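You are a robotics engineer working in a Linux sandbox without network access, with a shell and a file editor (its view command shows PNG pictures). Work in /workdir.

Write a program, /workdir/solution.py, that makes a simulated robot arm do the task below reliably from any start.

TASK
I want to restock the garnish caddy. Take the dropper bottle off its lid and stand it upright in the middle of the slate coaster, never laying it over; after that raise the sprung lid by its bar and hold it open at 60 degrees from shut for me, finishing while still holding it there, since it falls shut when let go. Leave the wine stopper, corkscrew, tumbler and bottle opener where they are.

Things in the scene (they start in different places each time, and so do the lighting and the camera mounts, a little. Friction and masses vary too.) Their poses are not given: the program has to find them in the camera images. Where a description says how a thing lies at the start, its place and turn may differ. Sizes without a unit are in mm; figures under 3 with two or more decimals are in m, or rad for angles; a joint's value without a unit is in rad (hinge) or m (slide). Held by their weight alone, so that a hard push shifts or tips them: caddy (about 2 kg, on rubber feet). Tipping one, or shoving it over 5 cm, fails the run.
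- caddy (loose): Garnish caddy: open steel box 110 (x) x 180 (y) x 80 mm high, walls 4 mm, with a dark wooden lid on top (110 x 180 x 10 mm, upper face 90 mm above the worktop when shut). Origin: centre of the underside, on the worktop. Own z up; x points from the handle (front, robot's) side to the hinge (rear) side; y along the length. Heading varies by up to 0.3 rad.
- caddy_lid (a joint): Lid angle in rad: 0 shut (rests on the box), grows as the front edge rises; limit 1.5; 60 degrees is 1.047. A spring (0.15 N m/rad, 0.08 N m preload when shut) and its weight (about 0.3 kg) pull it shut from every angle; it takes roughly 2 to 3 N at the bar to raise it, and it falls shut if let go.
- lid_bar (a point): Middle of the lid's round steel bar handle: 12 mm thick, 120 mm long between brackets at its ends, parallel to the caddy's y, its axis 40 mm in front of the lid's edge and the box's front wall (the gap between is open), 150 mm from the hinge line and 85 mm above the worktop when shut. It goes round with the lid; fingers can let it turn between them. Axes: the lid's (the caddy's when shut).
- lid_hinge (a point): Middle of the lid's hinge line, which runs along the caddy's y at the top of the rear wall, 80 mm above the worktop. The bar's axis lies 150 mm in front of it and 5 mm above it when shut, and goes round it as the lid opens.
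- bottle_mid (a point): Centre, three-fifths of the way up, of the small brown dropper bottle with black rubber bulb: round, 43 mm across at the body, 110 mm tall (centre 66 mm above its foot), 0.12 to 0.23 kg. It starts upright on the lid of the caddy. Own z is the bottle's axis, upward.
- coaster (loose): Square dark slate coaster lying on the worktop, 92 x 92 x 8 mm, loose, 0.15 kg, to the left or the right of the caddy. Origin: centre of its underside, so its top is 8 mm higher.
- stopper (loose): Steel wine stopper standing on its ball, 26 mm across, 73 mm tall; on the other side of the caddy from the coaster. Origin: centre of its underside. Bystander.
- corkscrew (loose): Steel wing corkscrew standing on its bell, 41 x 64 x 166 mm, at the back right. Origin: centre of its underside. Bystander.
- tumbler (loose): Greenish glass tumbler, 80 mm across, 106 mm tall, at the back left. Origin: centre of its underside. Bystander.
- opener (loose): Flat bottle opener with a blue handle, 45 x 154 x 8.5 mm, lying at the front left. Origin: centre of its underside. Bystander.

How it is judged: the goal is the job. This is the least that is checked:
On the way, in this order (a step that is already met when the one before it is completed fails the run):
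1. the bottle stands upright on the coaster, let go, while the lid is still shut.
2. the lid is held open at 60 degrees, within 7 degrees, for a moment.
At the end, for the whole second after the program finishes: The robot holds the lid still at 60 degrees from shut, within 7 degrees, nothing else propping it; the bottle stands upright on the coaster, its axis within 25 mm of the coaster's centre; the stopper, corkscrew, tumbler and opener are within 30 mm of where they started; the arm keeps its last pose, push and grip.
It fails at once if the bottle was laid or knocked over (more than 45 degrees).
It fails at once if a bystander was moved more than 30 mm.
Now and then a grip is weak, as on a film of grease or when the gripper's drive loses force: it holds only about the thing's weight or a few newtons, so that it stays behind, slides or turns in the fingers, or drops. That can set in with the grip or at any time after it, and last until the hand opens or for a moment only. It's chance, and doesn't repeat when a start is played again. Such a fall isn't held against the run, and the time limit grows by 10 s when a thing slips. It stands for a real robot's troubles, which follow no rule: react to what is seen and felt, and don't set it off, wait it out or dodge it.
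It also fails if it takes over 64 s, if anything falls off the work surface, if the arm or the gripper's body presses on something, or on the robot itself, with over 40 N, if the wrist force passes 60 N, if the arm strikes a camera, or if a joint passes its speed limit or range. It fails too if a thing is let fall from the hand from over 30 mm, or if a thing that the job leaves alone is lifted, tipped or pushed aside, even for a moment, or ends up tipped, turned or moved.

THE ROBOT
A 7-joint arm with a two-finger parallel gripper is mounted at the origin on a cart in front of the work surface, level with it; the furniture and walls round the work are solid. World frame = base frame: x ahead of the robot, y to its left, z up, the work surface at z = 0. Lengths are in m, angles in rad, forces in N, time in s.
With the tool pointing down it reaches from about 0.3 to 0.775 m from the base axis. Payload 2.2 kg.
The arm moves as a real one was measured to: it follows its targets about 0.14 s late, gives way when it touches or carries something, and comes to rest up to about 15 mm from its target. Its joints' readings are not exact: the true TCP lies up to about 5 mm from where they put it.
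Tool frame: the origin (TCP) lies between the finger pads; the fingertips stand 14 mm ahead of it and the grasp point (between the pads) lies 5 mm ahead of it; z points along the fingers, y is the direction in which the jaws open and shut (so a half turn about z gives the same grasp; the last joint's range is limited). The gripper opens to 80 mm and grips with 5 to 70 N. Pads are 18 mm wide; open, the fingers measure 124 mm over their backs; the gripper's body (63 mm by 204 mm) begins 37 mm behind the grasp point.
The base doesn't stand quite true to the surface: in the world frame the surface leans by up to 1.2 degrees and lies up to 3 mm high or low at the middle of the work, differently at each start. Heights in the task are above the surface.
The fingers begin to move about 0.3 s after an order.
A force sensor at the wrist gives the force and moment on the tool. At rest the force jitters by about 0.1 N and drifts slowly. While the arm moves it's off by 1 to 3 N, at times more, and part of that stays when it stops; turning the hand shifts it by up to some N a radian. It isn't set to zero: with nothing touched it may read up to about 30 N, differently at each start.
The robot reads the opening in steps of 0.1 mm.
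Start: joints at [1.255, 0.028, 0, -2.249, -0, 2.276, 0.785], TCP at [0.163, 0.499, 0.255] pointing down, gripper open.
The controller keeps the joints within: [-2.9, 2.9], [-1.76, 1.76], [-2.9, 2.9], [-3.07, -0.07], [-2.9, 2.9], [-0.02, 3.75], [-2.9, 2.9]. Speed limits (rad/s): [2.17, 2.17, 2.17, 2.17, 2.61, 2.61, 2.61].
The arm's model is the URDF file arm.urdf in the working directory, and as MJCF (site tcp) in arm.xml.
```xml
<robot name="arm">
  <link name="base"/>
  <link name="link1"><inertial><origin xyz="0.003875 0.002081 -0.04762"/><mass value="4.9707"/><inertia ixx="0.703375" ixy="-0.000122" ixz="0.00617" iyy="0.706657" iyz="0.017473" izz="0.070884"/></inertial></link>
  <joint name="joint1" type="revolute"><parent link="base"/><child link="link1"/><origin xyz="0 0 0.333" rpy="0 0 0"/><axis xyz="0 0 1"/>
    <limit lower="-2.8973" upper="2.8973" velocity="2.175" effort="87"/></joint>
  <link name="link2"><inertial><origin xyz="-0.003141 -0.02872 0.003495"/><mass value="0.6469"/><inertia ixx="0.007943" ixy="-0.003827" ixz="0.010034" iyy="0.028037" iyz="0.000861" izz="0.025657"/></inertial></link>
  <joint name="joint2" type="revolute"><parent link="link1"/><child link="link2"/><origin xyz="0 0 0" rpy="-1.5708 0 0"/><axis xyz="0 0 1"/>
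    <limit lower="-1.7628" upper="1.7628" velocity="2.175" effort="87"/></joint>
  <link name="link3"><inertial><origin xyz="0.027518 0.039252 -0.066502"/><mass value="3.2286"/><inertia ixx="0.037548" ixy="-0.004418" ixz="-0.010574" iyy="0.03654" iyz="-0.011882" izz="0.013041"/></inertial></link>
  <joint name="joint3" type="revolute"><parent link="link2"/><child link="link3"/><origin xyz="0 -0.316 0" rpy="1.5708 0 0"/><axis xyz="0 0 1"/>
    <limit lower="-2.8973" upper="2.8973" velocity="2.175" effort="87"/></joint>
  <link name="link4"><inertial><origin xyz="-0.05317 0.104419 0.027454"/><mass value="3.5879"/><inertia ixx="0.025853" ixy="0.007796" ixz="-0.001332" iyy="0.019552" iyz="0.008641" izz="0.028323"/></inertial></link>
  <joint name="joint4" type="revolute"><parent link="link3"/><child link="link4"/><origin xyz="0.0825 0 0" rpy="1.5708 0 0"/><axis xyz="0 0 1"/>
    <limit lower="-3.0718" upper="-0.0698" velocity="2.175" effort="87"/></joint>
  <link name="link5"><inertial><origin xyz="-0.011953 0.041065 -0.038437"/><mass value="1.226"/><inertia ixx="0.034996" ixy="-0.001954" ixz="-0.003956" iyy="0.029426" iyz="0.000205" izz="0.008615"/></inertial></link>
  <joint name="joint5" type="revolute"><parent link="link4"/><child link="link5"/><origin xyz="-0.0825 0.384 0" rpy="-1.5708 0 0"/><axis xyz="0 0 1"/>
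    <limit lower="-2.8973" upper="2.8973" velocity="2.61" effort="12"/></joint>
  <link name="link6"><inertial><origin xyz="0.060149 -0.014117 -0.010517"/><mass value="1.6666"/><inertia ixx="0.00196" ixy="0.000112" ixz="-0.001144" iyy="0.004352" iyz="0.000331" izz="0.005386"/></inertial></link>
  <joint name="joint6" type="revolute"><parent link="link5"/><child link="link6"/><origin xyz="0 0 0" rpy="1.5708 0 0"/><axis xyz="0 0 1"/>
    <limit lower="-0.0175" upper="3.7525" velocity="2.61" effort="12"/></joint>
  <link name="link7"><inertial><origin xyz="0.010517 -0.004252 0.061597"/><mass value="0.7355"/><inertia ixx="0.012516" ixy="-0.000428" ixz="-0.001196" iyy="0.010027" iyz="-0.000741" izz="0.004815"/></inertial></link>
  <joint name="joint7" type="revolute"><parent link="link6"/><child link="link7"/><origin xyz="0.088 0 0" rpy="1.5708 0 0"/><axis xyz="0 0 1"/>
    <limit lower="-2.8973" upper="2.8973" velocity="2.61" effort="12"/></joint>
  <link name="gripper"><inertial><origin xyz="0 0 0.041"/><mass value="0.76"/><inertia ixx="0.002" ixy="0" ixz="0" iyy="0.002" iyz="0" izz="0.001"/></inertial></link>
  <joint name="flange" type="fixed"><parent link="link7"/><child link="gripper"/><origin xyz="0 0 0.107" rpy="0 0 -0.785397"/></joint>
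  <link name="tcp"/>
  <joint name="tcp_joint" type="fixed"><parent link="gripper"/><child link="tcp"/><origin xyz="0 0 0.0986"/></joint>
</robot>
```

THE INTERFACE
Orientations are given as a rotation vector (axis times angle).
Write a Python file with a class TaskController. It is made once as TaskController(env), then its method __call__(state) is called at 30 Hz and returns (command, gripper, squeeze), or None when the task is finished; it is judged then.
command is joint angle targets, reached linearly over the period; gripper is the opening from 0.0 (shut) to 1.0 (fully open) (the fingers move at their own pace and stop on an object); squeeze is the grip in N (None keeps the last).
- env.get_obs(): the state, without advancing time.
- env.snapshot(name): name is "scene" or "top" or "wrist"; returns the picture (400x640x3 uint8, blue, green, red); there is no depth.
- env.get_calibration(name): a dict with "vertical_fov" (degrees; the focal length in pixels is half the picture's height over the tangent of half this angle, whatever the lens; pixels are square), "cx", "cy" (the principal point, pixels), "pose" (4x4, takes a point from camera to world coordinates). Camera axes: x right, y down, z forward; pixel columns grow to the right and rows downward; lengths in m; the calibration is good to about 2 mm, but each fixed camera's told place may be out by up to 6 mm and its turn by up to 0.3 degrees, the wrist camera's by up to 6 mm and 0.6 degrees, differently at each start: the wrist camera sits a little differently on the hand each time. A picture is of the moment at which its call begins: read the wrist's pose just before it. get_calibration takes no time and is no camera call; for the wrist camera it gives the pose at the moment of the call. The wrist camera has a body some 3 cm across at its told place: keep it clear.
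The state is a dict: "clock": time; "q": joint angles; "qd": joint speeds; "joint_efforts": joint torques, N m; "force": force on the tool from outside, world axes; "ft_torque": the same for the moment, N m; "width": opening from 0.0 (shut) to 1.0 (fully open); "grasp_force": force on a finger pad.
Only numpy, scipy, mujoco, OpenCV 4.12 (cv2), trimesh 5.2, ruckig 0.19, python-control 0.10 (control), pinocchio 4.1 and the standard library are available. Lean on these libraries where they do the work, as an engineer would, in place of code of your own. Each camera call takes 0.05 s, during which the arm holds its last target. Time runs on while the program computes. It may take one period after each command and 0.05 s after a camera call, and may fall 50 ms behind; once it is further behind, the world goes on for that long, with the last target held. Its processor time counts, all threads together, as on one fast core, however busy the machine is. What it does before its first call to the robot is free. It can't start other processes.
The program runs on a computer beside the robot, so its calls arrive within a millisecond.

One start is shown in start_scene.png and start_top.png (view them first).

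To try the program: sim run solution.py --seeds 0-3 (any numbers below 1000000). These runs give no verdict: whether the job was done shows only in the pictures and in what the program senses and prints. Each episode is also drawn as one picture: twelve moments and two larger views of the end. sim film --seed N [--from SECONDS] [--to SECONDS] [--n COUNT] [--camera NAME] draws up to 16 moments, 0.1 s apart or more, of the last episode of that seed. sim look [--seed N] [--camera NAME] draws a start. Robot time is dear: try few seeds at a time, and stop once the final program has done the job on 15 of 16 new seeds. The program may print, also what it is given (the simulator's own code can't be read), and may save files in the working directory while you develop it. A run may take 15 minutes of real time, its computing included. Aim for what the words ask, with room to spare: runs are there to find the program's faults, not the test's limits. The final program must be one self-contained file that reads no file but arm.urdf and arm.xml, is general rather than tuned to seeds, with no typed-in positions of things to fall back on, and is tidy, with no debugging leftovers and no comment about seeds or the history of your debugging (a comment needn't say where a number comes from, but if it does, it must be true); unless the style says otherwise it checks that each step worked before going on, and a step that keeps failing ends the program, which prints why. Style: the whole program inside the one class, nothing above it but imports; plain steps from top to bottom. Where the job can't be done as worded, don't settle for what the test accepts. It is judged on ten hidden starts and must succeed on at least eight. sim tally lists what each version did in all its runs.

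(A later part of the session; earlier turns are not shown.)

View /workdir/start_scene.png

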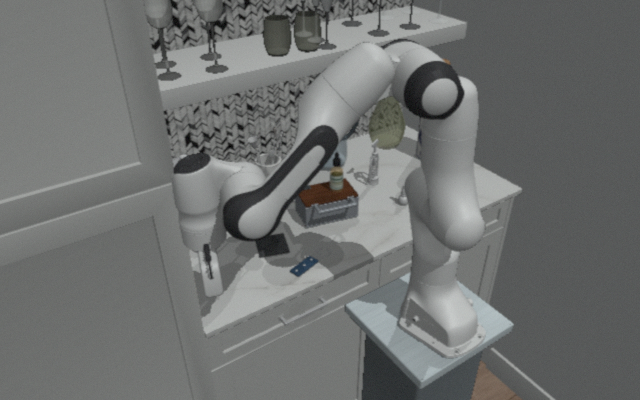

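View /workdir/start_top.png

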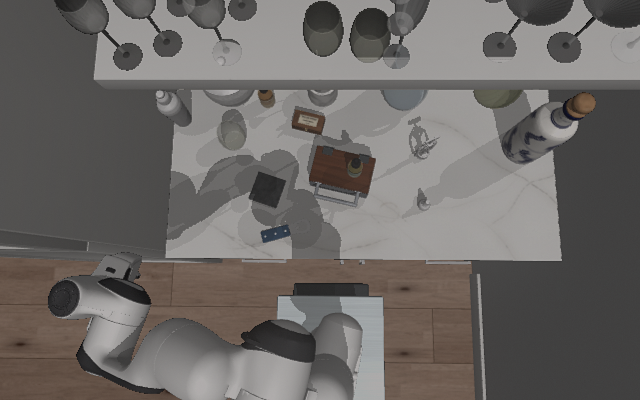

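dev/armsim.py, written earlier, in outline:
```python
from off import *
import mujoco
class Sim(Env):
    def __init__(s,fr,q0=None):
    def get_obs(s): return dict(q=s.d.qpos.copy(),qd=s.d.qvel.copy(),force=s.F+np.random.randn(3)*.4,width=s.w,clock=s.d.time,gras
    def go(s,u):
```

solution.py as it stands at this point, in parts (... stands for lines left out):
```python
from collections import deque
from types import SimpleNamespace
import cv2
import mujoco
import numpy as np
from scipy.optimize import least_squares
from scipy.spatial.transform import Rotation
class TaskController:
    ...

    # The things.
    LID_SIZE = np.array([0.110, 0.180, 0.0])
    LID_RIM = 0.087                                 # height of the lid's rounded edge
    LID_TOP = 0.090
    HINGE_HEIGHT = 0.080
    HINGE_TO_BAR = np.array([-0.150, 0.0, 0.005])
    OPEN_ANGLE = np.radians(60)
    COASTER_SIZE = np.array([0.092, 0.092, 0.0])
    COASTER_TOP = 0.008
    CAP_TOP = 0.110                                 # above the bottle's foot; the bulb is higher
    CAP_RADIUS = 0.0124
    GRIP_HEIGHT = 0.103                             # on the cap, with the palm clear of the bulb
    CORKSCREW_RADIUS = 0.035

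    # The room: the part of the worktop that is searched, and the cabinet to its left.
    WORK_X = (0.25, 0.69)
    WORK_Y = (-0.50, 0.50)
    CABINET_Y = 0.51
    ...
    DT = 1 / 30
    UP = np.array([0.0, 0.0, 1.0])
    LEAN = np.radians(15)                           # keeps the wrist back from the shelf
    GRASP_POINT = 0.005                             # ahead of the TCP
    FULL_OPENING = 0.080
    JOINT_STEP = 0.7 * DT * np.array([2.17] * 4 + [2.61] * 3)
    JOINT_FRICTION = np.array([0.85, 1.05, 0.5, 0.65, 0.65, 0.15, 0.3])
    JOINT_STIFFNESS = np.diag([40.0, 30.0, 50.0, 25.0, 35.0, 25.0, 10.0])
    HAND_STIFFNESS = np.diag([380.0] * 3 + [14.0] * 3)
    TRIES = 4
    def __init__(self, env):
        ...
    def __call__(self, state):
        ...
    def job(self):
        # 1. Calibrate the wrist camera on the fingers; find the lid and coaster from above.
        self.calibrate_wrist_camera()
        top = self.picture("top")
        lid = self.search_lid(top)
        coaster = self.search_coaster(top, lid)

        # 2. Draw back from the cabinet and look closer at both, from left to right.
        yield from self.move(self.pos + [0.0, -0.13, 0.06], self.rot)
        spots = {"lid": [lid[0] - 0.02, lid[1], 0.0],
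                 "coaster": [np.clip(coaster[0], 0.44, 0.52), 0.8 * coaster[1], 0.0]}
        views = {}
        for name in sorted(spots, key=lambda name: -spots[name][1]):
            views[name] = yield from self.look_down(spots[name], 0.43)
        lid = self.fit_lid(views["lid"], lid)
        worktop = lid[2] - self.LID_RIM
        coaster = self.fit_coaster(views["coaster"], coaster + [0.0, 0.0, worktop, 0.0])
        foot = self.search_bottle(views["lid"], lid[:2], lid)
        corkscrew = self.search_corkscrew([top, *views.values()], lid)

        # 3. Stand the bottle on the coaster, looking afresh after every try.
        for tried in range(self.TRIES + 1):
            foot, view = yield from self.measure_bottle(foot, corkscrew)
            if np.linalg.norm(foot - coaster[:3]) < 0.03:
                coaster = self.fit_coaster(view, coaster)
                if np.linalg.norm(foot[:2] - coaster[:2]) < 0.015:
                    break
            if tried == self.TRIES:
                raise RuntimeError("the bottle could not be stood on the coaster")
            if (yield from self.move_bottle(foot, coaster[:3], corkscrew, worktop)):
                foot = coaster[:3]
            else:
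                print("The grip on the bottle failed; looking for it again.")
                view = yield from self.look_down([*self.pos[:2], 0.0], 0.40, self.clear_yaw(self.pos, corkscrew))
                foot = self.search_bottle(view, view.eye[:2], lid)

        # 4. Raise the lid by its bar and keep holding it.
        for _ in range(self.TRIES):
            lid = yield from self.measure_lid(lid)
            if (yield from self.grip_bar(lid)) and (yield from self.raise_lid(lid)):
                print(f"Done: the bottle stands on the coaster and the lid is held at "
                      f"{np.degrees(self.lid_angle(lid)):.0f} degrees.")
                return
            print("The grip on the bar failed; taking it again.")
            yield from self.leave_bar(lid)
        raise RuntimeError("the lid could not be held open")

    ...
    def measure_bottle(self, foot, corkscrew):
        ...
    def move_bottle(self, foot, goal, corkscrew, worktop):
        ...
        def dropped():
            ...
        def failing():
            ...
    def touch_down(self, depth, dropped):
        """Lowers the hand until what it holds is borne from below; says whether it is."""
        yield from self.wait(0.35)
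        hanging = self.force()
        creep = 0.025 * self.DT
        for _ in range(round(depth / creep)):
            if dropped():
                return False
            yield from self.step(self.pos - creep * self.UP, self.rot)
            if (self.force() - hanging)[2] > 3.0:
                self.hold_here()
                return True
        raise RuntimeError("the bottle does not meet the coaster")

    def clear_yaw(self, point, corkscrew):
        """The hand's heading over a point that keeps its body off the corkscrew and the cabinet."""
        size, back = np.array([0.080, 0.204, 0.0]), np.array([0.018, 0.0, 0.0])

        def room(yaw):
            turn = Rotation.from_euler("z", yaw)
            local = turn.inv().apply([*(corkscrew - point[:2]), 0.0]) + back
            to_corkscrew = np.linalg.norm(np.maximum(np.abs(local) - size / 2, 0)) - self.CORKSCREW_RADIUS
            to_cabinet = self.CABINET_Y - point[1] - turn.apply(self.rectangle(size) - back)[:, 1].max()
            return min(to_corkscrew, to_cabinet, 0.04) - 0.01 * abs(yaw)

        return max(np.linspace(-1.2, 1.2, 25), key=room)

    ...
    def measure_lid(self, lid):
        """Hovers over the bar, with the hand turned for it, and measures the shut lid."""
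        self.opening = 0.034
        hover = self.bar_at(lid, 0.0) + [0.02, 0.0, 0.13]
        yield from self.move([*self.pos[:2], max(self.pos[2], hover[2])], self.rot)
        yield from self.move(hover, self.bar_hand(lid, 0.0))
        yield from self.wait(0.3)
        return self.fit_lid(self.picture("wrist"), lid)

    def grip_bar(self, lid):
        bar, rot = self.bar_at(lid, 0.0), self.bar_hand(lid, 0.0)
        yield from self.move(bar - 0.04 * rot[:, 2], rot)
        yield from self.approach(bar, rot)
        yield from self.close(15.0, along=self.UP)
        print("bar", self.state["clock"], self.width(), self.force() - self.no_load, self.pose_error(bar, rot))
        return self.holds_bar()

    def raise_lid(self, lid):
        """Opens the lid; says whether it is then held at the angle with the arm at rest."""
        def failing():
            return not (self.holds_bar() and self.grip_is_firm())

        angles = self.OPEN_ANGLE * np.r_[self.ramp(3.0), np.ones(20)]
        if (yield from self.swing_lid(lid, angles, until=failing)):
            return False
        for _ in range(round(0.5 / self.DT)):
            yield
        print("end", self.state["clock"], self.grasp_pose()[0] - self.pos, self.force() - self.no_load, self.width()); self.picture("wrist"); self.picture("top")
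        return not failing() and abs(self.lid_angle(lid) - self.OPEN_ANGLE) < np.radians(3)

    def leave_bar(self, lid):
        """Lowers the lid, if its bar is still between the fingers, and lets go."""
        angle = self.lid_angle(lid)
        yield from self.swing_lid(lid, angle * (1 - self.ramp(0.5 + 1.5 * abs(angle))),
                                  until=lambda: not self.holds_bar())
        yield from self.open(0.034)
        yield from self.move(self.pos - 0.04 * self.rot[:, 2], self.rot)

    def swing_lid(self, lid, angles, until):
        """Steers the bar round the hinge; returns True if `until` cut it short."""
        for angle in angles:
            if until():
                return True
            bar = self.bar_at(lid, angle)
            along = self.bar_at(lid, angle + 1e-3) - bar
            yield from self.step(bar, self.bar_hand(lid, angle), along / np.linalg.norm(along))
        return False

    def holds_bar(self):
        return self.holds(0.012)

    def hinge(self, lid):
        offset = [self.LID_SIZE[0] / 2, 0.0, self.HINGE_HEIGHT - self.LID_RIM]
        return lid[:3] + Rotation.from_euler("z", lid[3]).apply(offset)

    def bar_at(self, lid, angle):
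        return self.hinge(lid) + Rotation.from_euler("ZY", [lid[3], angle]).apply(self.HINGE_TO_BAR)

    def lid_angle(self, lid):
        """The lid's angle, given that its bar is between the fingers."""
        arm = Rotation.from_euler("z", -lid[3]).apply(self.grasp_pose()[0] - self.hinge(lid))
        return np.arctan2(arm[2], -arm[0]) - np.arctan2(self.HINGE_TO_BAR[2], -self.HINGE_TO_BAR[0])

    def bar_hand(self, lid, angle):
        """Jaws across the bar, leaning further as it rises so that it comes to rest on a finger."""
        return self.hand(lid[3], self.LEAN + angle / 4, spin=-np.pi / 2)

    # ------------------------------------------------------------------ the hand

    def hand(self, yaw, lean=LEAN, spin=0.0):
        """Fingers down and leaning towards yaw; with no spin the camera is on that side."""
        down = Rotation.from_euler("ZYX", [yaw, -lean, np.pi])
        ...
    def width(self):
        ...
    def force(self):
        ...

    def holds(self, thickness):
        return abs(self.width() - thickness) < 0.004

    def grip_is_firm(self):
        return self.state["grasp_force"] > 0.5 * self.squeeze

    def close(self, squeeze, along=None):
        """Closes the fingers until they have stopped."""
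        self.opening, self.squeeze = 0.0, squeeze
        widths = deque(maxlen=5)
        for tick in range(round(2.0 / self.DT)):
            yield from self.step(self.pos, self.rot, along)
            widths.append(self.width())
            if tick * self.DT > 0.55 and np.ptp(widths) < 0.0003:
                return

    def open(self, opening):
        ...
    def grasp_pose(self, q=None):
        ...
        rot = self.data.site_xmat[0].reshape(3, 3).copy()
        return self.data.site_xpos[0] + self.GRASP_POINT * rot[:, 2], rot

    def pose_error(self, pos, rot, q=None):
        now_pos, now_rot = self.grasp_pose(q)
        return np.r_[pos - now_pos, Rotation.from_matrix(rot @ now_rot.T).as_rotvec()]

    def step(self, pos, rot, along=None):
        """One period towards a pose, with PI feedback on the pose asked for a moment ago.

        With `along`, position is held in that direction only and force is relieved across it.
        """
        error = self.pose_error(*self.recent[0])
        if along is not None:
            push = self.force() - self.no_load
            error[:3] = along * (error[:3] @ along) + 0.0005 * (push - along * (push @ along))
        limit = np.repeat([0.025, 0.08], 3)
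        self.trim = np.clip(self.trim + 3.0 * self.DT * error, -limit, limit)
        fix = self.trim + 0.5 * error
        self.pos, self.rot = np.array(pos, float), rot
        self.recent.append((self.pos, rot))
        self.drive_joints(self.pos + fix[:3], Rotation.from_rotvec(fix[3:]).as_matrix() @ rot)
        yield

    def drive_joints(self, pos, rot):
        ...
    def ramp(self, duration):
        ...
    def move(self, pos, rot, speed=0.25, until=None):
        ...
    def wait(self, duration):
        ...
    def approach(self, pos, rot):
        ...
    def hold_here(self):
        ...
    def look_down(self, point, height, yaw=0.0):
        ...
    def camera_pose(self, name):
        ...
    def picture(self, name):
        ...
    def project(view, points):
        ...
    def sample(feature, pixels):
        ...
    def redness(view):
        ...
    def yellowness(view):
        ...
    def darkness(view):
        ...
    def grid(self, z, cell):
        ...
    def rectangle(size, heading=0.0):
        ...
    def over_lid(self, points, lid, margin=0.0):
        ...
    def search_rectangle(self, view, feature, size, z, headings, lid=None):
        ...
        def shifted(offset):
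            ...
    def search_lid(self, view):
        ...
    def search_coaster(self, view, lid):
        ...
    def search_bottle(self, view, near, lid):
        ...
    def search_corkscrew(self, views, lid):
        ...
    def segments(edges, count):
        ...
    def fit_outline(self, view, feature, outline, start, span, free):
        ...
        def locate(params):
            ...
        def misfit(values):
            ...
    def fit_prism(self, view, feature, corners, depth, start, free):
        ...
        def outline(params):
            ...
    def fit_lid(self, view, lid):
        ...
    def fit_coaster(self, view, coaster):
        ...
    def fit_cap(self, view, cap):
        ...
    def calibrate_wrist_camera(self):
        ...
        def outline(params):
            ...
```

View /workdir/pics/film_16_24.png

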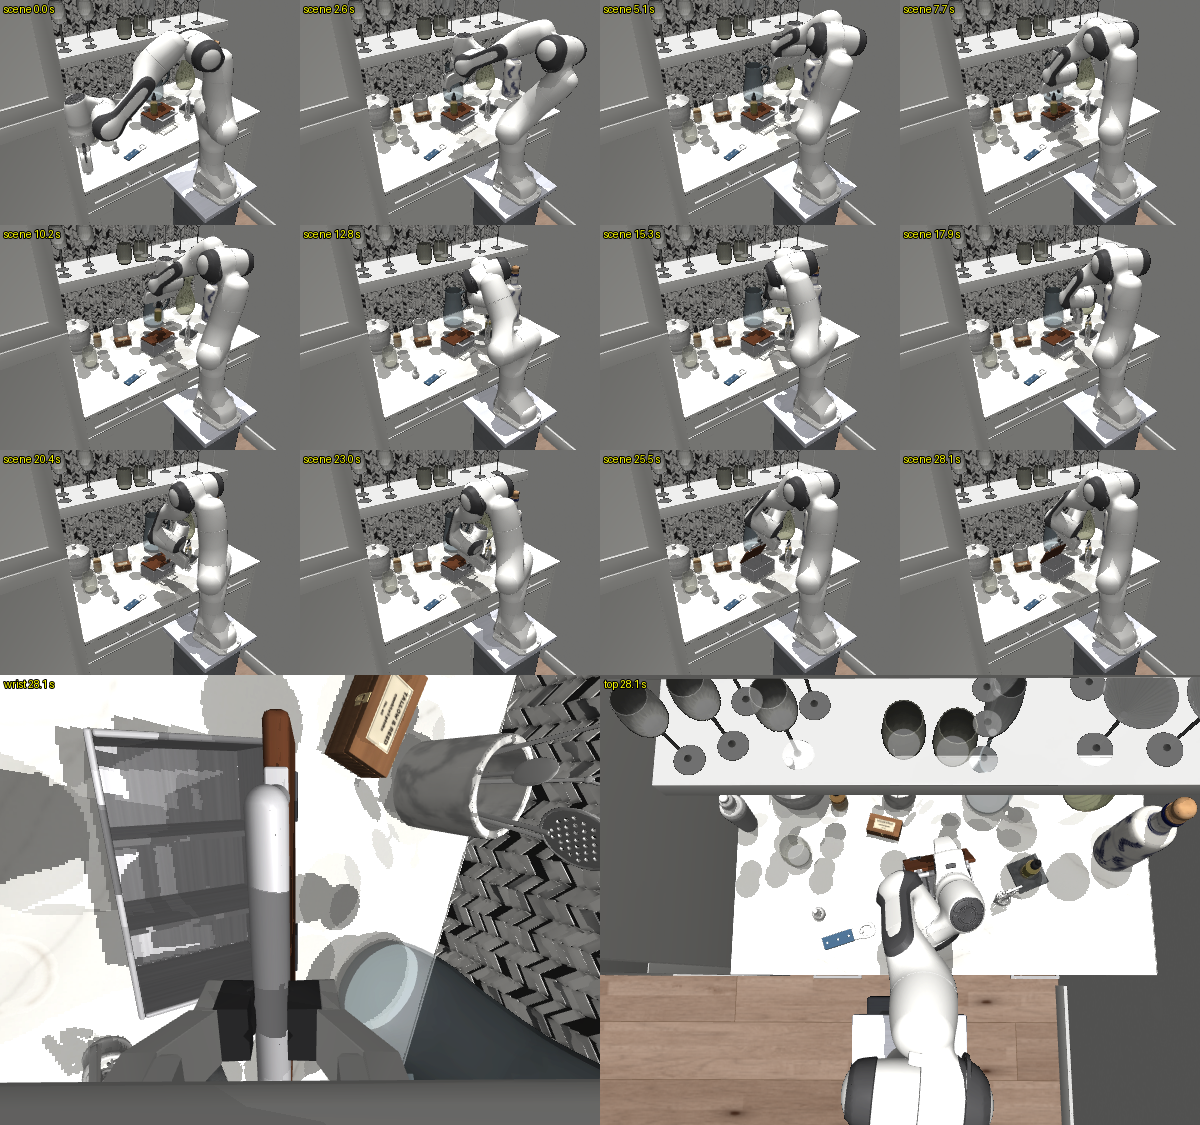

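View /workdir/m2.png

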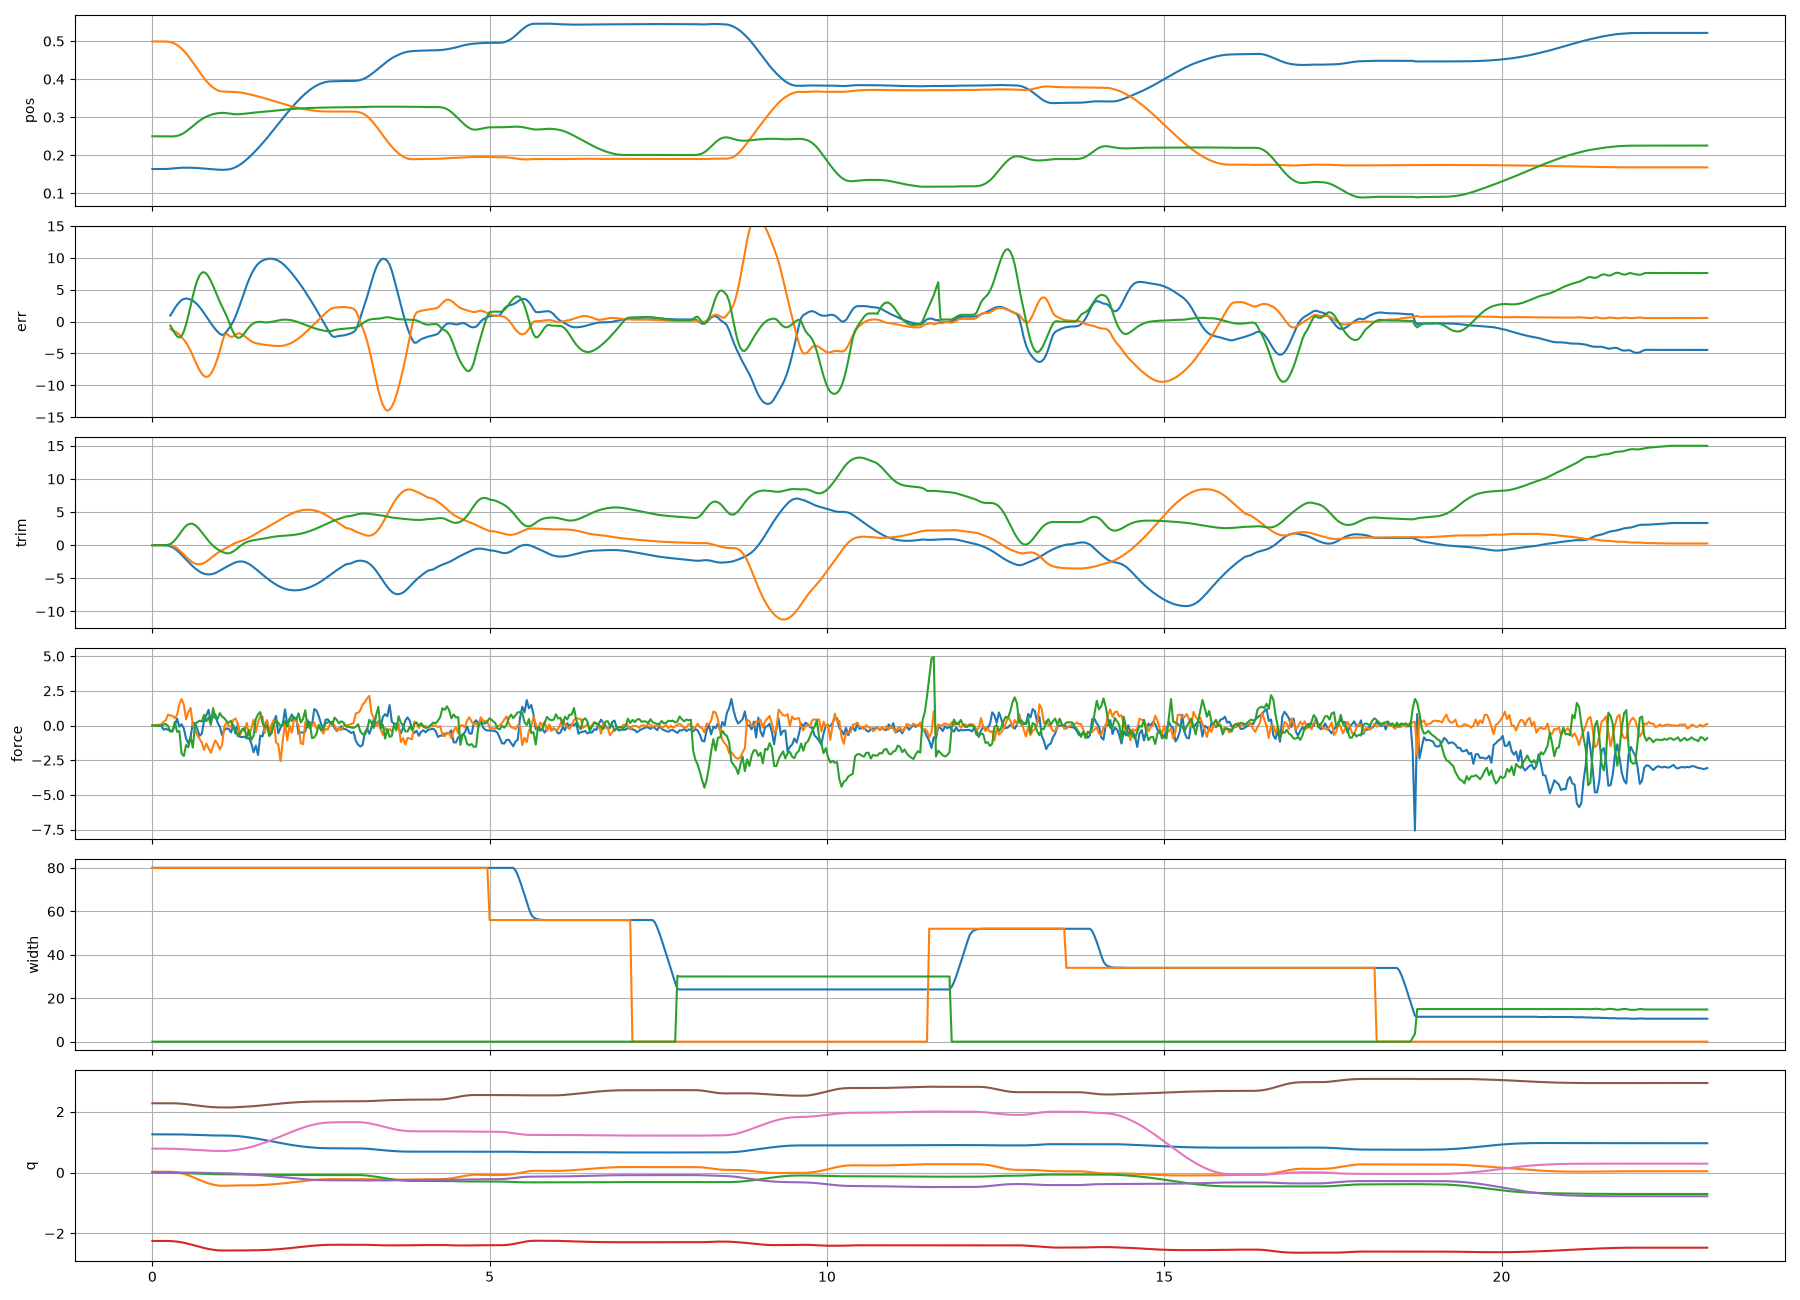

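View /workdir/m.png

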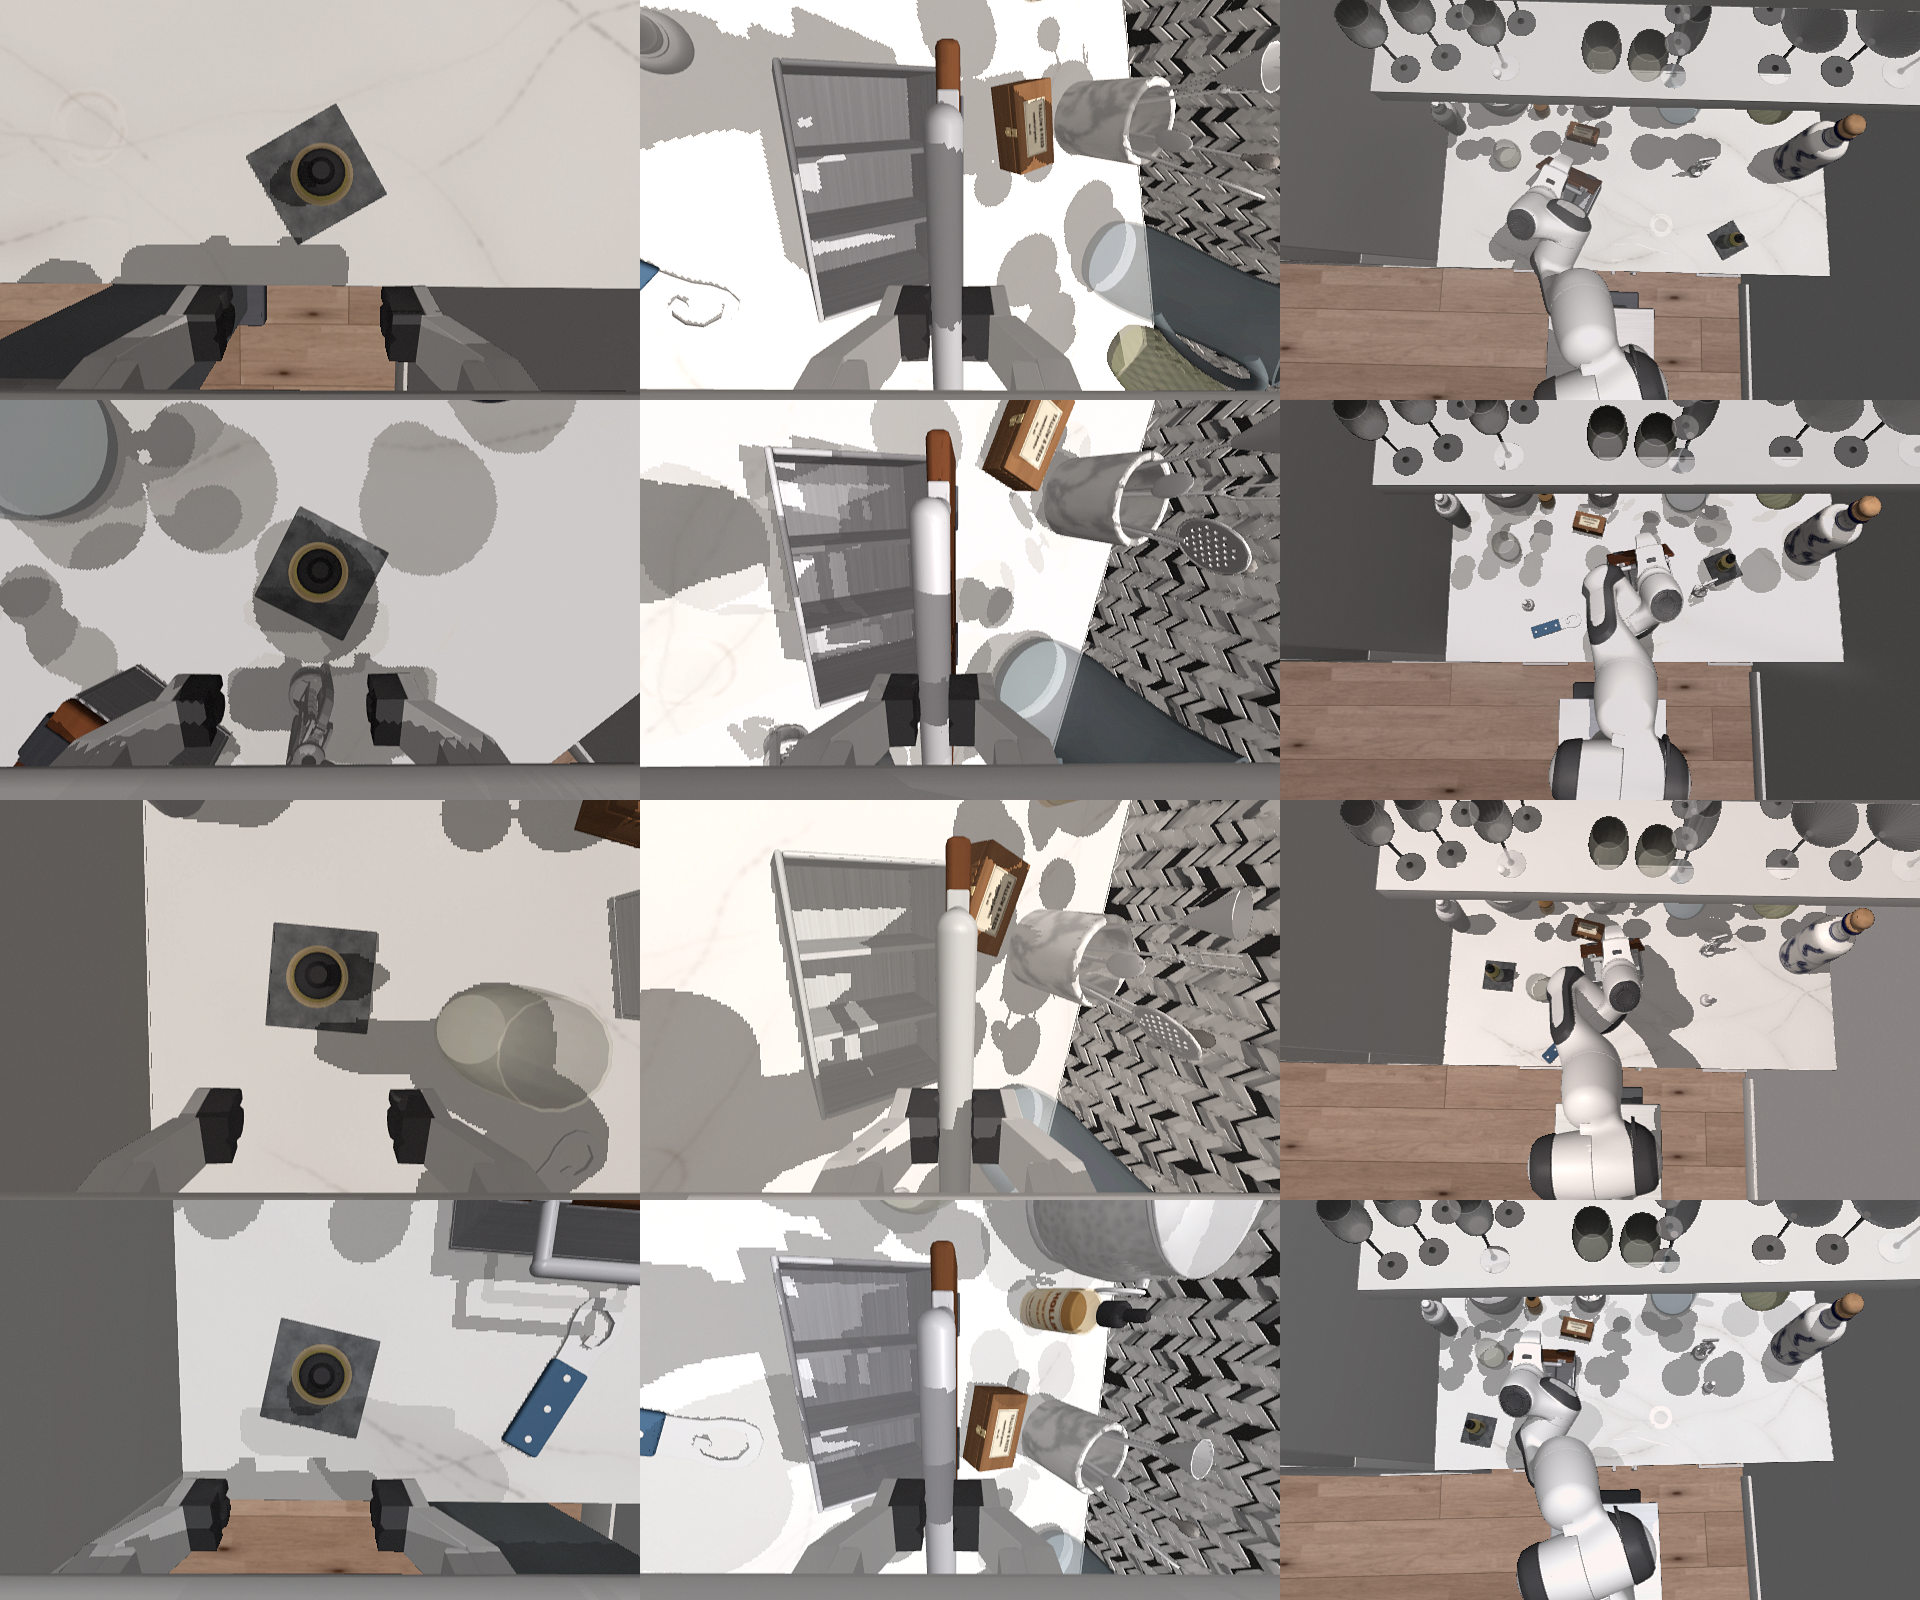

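```bash
cd /workdir; python3 - <<'E'
s=open('solution.py').read()
def rep(a,b):
    global s
    assert s.count(a)==1,(a,s.count(a)); s=s.replace(a,b)
rep('''    def step(self, pos, rot, along=None):
        """One period towards a pose, with PI feedback on the pose asked for a moment ago.

        With `along`, position is held in that direction only and force is relieved across it.
        """
        error = self.pose_error(*self.recent[0])
        if along is not None:
            push = self.force() - self.no_load
            error[:3] = along * (error[:3] @ along) + 0.0005 * (push - along * (push @ along))
        limit = np.repeat([0.025, 0.08], 3)
        self.trim = np.clip(self.trim + 3.0 * self.DT * error, -limit, limit)
''','''    def step(self, pos, rot, give=0.0):
        """One period towards a pose, with PI feedback on the pose asked for a moment ago.

        The hand yields to force from outside like a spring, by `give` metres a newton.
        """
        error = self.pose_error(*self.recent[0])
        yielded = np.r_[give * (self.force() - self.no_load), 0.0, 0.0, 0.0]
        limit = np.repeat([0.025, 0.08], 3)
        self.trim = np.clip(self.trim + 3.0 * self.DT * (error + yielded), -limit, limit)
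''')
rep('''            bar = self.bar_at(lid, angle)
            along = self.bar_at(lid, angle + 1e-3) - bar
            yield from self.step(bar, self.bar_hand(lid, angle), along / np.linalg.norm(along))
''','''            yield from self.step(*self.bar_grip(lid, angle), self.BAR_GIVE)
''')
rep('''    def bar_hand(self, lid, angle):
        """Jaws across the bar, leaning further as it rises so that it comes to rest on a finger."""
        return self.hand(lid[3], self.LEAN + angle / 4, spin=-np.pi / 2)
''','''    def bar_grip(self, lid, angle):
        """The hand's pose on the bar. It leans further as the lid rises, so that the bar comes
        to rest on a finger, and reaches a little deep, as the bar rolls towards the fingertips."""
        rot = self.hand(lid[3], self.LEAN + angle / 4, spin=-np.pi / 2)
        return self.bar_at(lid, angle) + 0.002 * rot[:, 2], rot
''')
rep('''        hover = self.bar_at(lid, 0.0) + [0.02, 0.0, 0.13]
''','''        bar, rot = self.bar_grip(lid, 0.0)
        hover = bar + [0.02, 0.0, 0.13]
''')
rep("self.move(hover, self.bar_hand(lid, 0.0))","self.move(hover, rot)")
rep("bar, rot = self.bar_at(lid, 0.0), self.bar_hand(lid, 0.0)","bar, rot = self.bar_grip(lid, 0.0)")
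rep("self.close(15.0, along=self.UP)","self.close(15.0, self.BAR_GIVE)")
rep("def close(self, squeeze, along=None)","def close(self, squeeze, give=0.0)")
rep("self.step(self.pos, self.rot, along)","self.step(self.pos, self.rot, give)")
rep("    TRIES = 4\n","    BAR_GIVE = 0.0007                               # m/N while the hand is on the bar\n    TRIES = 4\n")
rep("until=lambda: not self.holds_bar())","until=lambda: self.width() < self.BAR_THICKNESS / 2)")
rep('''    def holds_bar(self):
        return self.holds(0.012)

''','')
s=s.replace("self.holds_bar()","self.holds(self.BAR_THICKNESS)")
rep("    OPEN_ANGLE =","    BAR_THICKNESS = 0.012\n    OPEN_ANGLE =")
rep("CAP_RADIUS = 0.0124","CAP_RADIUS = 0.0125"); rep("GRIP_HEIGHT = 0.103","GRIP_HEIGHT = 0.102")
rep('''        raise RuntimeError("the bottle does not meet the coaster")
''','''        return False
''')
rep("coaster = self.fit_coaster(view, coaster)","coaster = self.fit_coaster(view, [*coaster[:2], foot[2], coaster[3]])")
rep('''                view = yield from self.look_down([*self.pos[:2], 0.0], 0.40, self.clear_yaw(self.pos, corkscrew))
                foot = self.search_bottle(view, view.eye[:2], lid)
''','''                view = yield from self.look_down([min(self.pos[0], 0.52), min(self.pos[1], 0.33), 0.0], 0.41)
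                foot = self.search_bottle(view, view.eye[:2], lid)
''')
rep('''        size, back = np.array([0.080''','''        if point[2] > self.LID_TOP / 2:
            return 0.0
        size, back = np.array([0.080''')
rep('''"""The hand's heading over a point that keeps its body off the corkscrew and the cabinet."""''','''"""The hand's heading over a bottle's foot that keeps its body off the corkscrew and the
        cabinet. Over the lid it is clear of both anyway."""''')
open('solution.py','w').write(s)
E
cd dev; cat > kin.py <<'E'
from armsim import *
from scipy.spatial.transform import Rotation
import io,contextlib
from multiprocessing import Pool
FR=np.array([1.14,1.43,.7,.9,.86,.25,.39])
def one(seed):
    r=np.random.default_rng(seed); y=r.uniform(-.16,.17); L=np.array([r.uniform(.48,.575),y,.087,r.uniform(-.47,.47)])
    while True:
        K=np.array([r.uniform(.33,.57),r.choice([-1,1])*r.uniform(.17,.39),.008,0]); 
        CS=np.array([r.uniform(.58,.63),r.uniform(-.33,-.24)]) if r.random()<.6 else np.array([r.uniform(.45,.63),r.uniform(-.42,-.24)])
        if np.linalg.norm(K[:2]-L[:2])>.19 and np.linalg.norm(CS-K[:2])>.095 and np.linalg.norm(CS-L[:2])>.15: break
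    e=Sim(FR*r.uniform(.8,1.2)); B=[L[:3]+Rotation.from_euler('z',L[3]).apply([r.uniform(-.02,.02),r.uniform(-.05,.05),.003])]
    fails=[int(r.integers(0,3)),int(r.integers(0,3))]; Fs=[]
    class C(TC):
        def calibrate_wrist_camera(s): pass
        def camera_pose(s,n):
            p,R=s.grasp_pose(); X=np.eye(4); X[:3,3]=p+R@[.07,.005,-.085]; return X
        def picture(s,n): return type('V',(),dict(eye=s.camera_pose(n)[:3,3]))
        search_lid=fit_lid=lambda s,*a:L
        search_coaster=fit_coaster=lambda s,*a:K
        search_bottle=lambda s,*a:B[0]
        search_corkscrew=lambda s,*a:CS
        fit_cap=lambda s,*a:(B[0]+[0,0,.11],1)
        def close(s,*a):
            yield from TC.close(s,*a); e.w=(.025 if s.squeeze>20 else .012)/.08
            if s.squeeze<20:
                H=s.hinge(L)+r.normal(0,.0015,3); ey=Rotation.from_euler('z',L[3]).apply([0,1,0]); d=s.grasp_pose()[0]-H; y0=d@ey; r0=np.linalg.norm(d-y0*ey)
                def ext(p,v):
                    d=p-H; y=d@ey; d=d-y*ey; n=d/np.linalg.norm(d); f=-n*(8000*(np.linalg.norm(d)-r0)+50*(v@n))-ey*(8000*(y-y0)+50*(v@ey)); Fs.append(np.linalg.norm(f)); return f-3*np.cross(ey,n)
                e.ext=ext
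        def open(s,o): e.ext=None; e.F=np.zeros(3); e.w=o/.08; yield from TC.open(s,o); yield from s.wait(.6)
        def touch_down(s,*a):
            yield from s.wait(.35); yield from s.move(s.pos-[0,0,.018],s.rot,.025); fails[0]-=1
            if fails[0]<0: B[0]=K[:3]
            return fails[0]<0
        def raise_lid(s,l):
            ok=yield from TC.raise_lid(s,l); s.ok=ok; s.ang=np.degrees(s.lid_angle(l)); fails[1]-=1; return ok and fails[1]<0
    c=C(e); M=dict(shelf=9,cab=9,cork=9,lim=9,vel=0,base=9); d=e.d
    with contextlib.redirect_stdout(io.StringIO()):
        while (u:=c(e.get_obs())) is not None:
            e.go(u[0]); R=d.site_xmat[0].reshape(3,3); p=d.site_xpos[0]; ax=d.xaxis[5]; w=d.xanchor[5]; el=d.xanchor[3]
            S=[(p-R[:,2]*k,.05) for k in (.11,.16,.2,.25)]+[(w+ax*k,.055) for k in (-.07,0,.07)]+[(w+(el-w)*k,.07) for k in (.3,.6,1)]+[(p+R@[.07,.005,-.08],.02)]
            S+=[(p+R@[x,y,z],0) for x in(-.0315,0,.0315) for y in np.linspace(-.102,.102,9) for z in(-.032,-.06,-.09)]+[(p+R@[0,y,.005],.012) for y in (-.035,.035)]
            P=np.array([a for a,_ in S]); rad=np.array([b for _,b in S])
            dist=lambda *a:(np.linalg.norm(np.maximum(np.c_[a],0),axis=1)-rad).min()
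            M['shelf']=min(M['shelf'],dist(.62-P[:,0],.44-P[:,2])); M['cork']=min(M['cork'],dist(np.linalg.norm(P[:,:2]-CS,axis=1)-.03,P[:,2]-.166))
            if d.time>1: M['cab']=min(M['cab'],dist(.257-P[:,0],.512-P[:,1]))
            M['base']=min(M['base'],(np.linalg.norm(P[:7,:2],axis=1)-rad[:7]).min())
            M['lim']=min(M['lim'],(d.qpos-e.m.jnt_range[:,0]).min(),(e.m.jnt_range[:,1]-d.qpos).min()); M['vel']=max(M['vel'],np.abs(d.qvel/([2.17]*4+[2.61]*3)).max())
    return [*M.values(),np.percentile(Fs,98),c.ang,d.time,c.ok],L,K,CS
if __name__=='__main__':
    R=Pool(4).map(one,range(80)); A=np.array([r[0] for r in R]); print('shelf cab cork lim vel base F ang t ok'); print(A.min(0)); print(np.median(A,0)); print(A.max(0))
    for j in (0,1,2,3,5):
        for i in A[:,j].argsort()[:2]: print(j,A[i,j].round(3),*R[i][1:])
E
OMP_NUM_THREADS=1 python3 kin.py
```

```text
multiprocessing.pool.RemoteTraceback: 
"""
Traceback (most recent call last):
  File "/workdir/dev/kin.py", line 50, in one
    return [*M.values(),np.percentile(Fs,98),c.ang,d.time,c.ok],L,K,CS
                        ~~~~~~~~~~~~~^^^^^^^
IndexError: index -1 is out of bounds for axis 0 with size 0
"""

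The above exception was the direct cause of the following exception:

Traceback (most recent call last):
  File "/workdir/dev/kin.py", line 52, in <module>
    R=Pool(4).map(one,range(80)); A=np.array([r[0] for r in R]); print('shelf cab cork lim vel base F ang t ok'); print(A.min(0)); print(np.median(A,0)); print(A.max(0))
IndexError: index -1 is out of bounds for axis 0 with size 0
```

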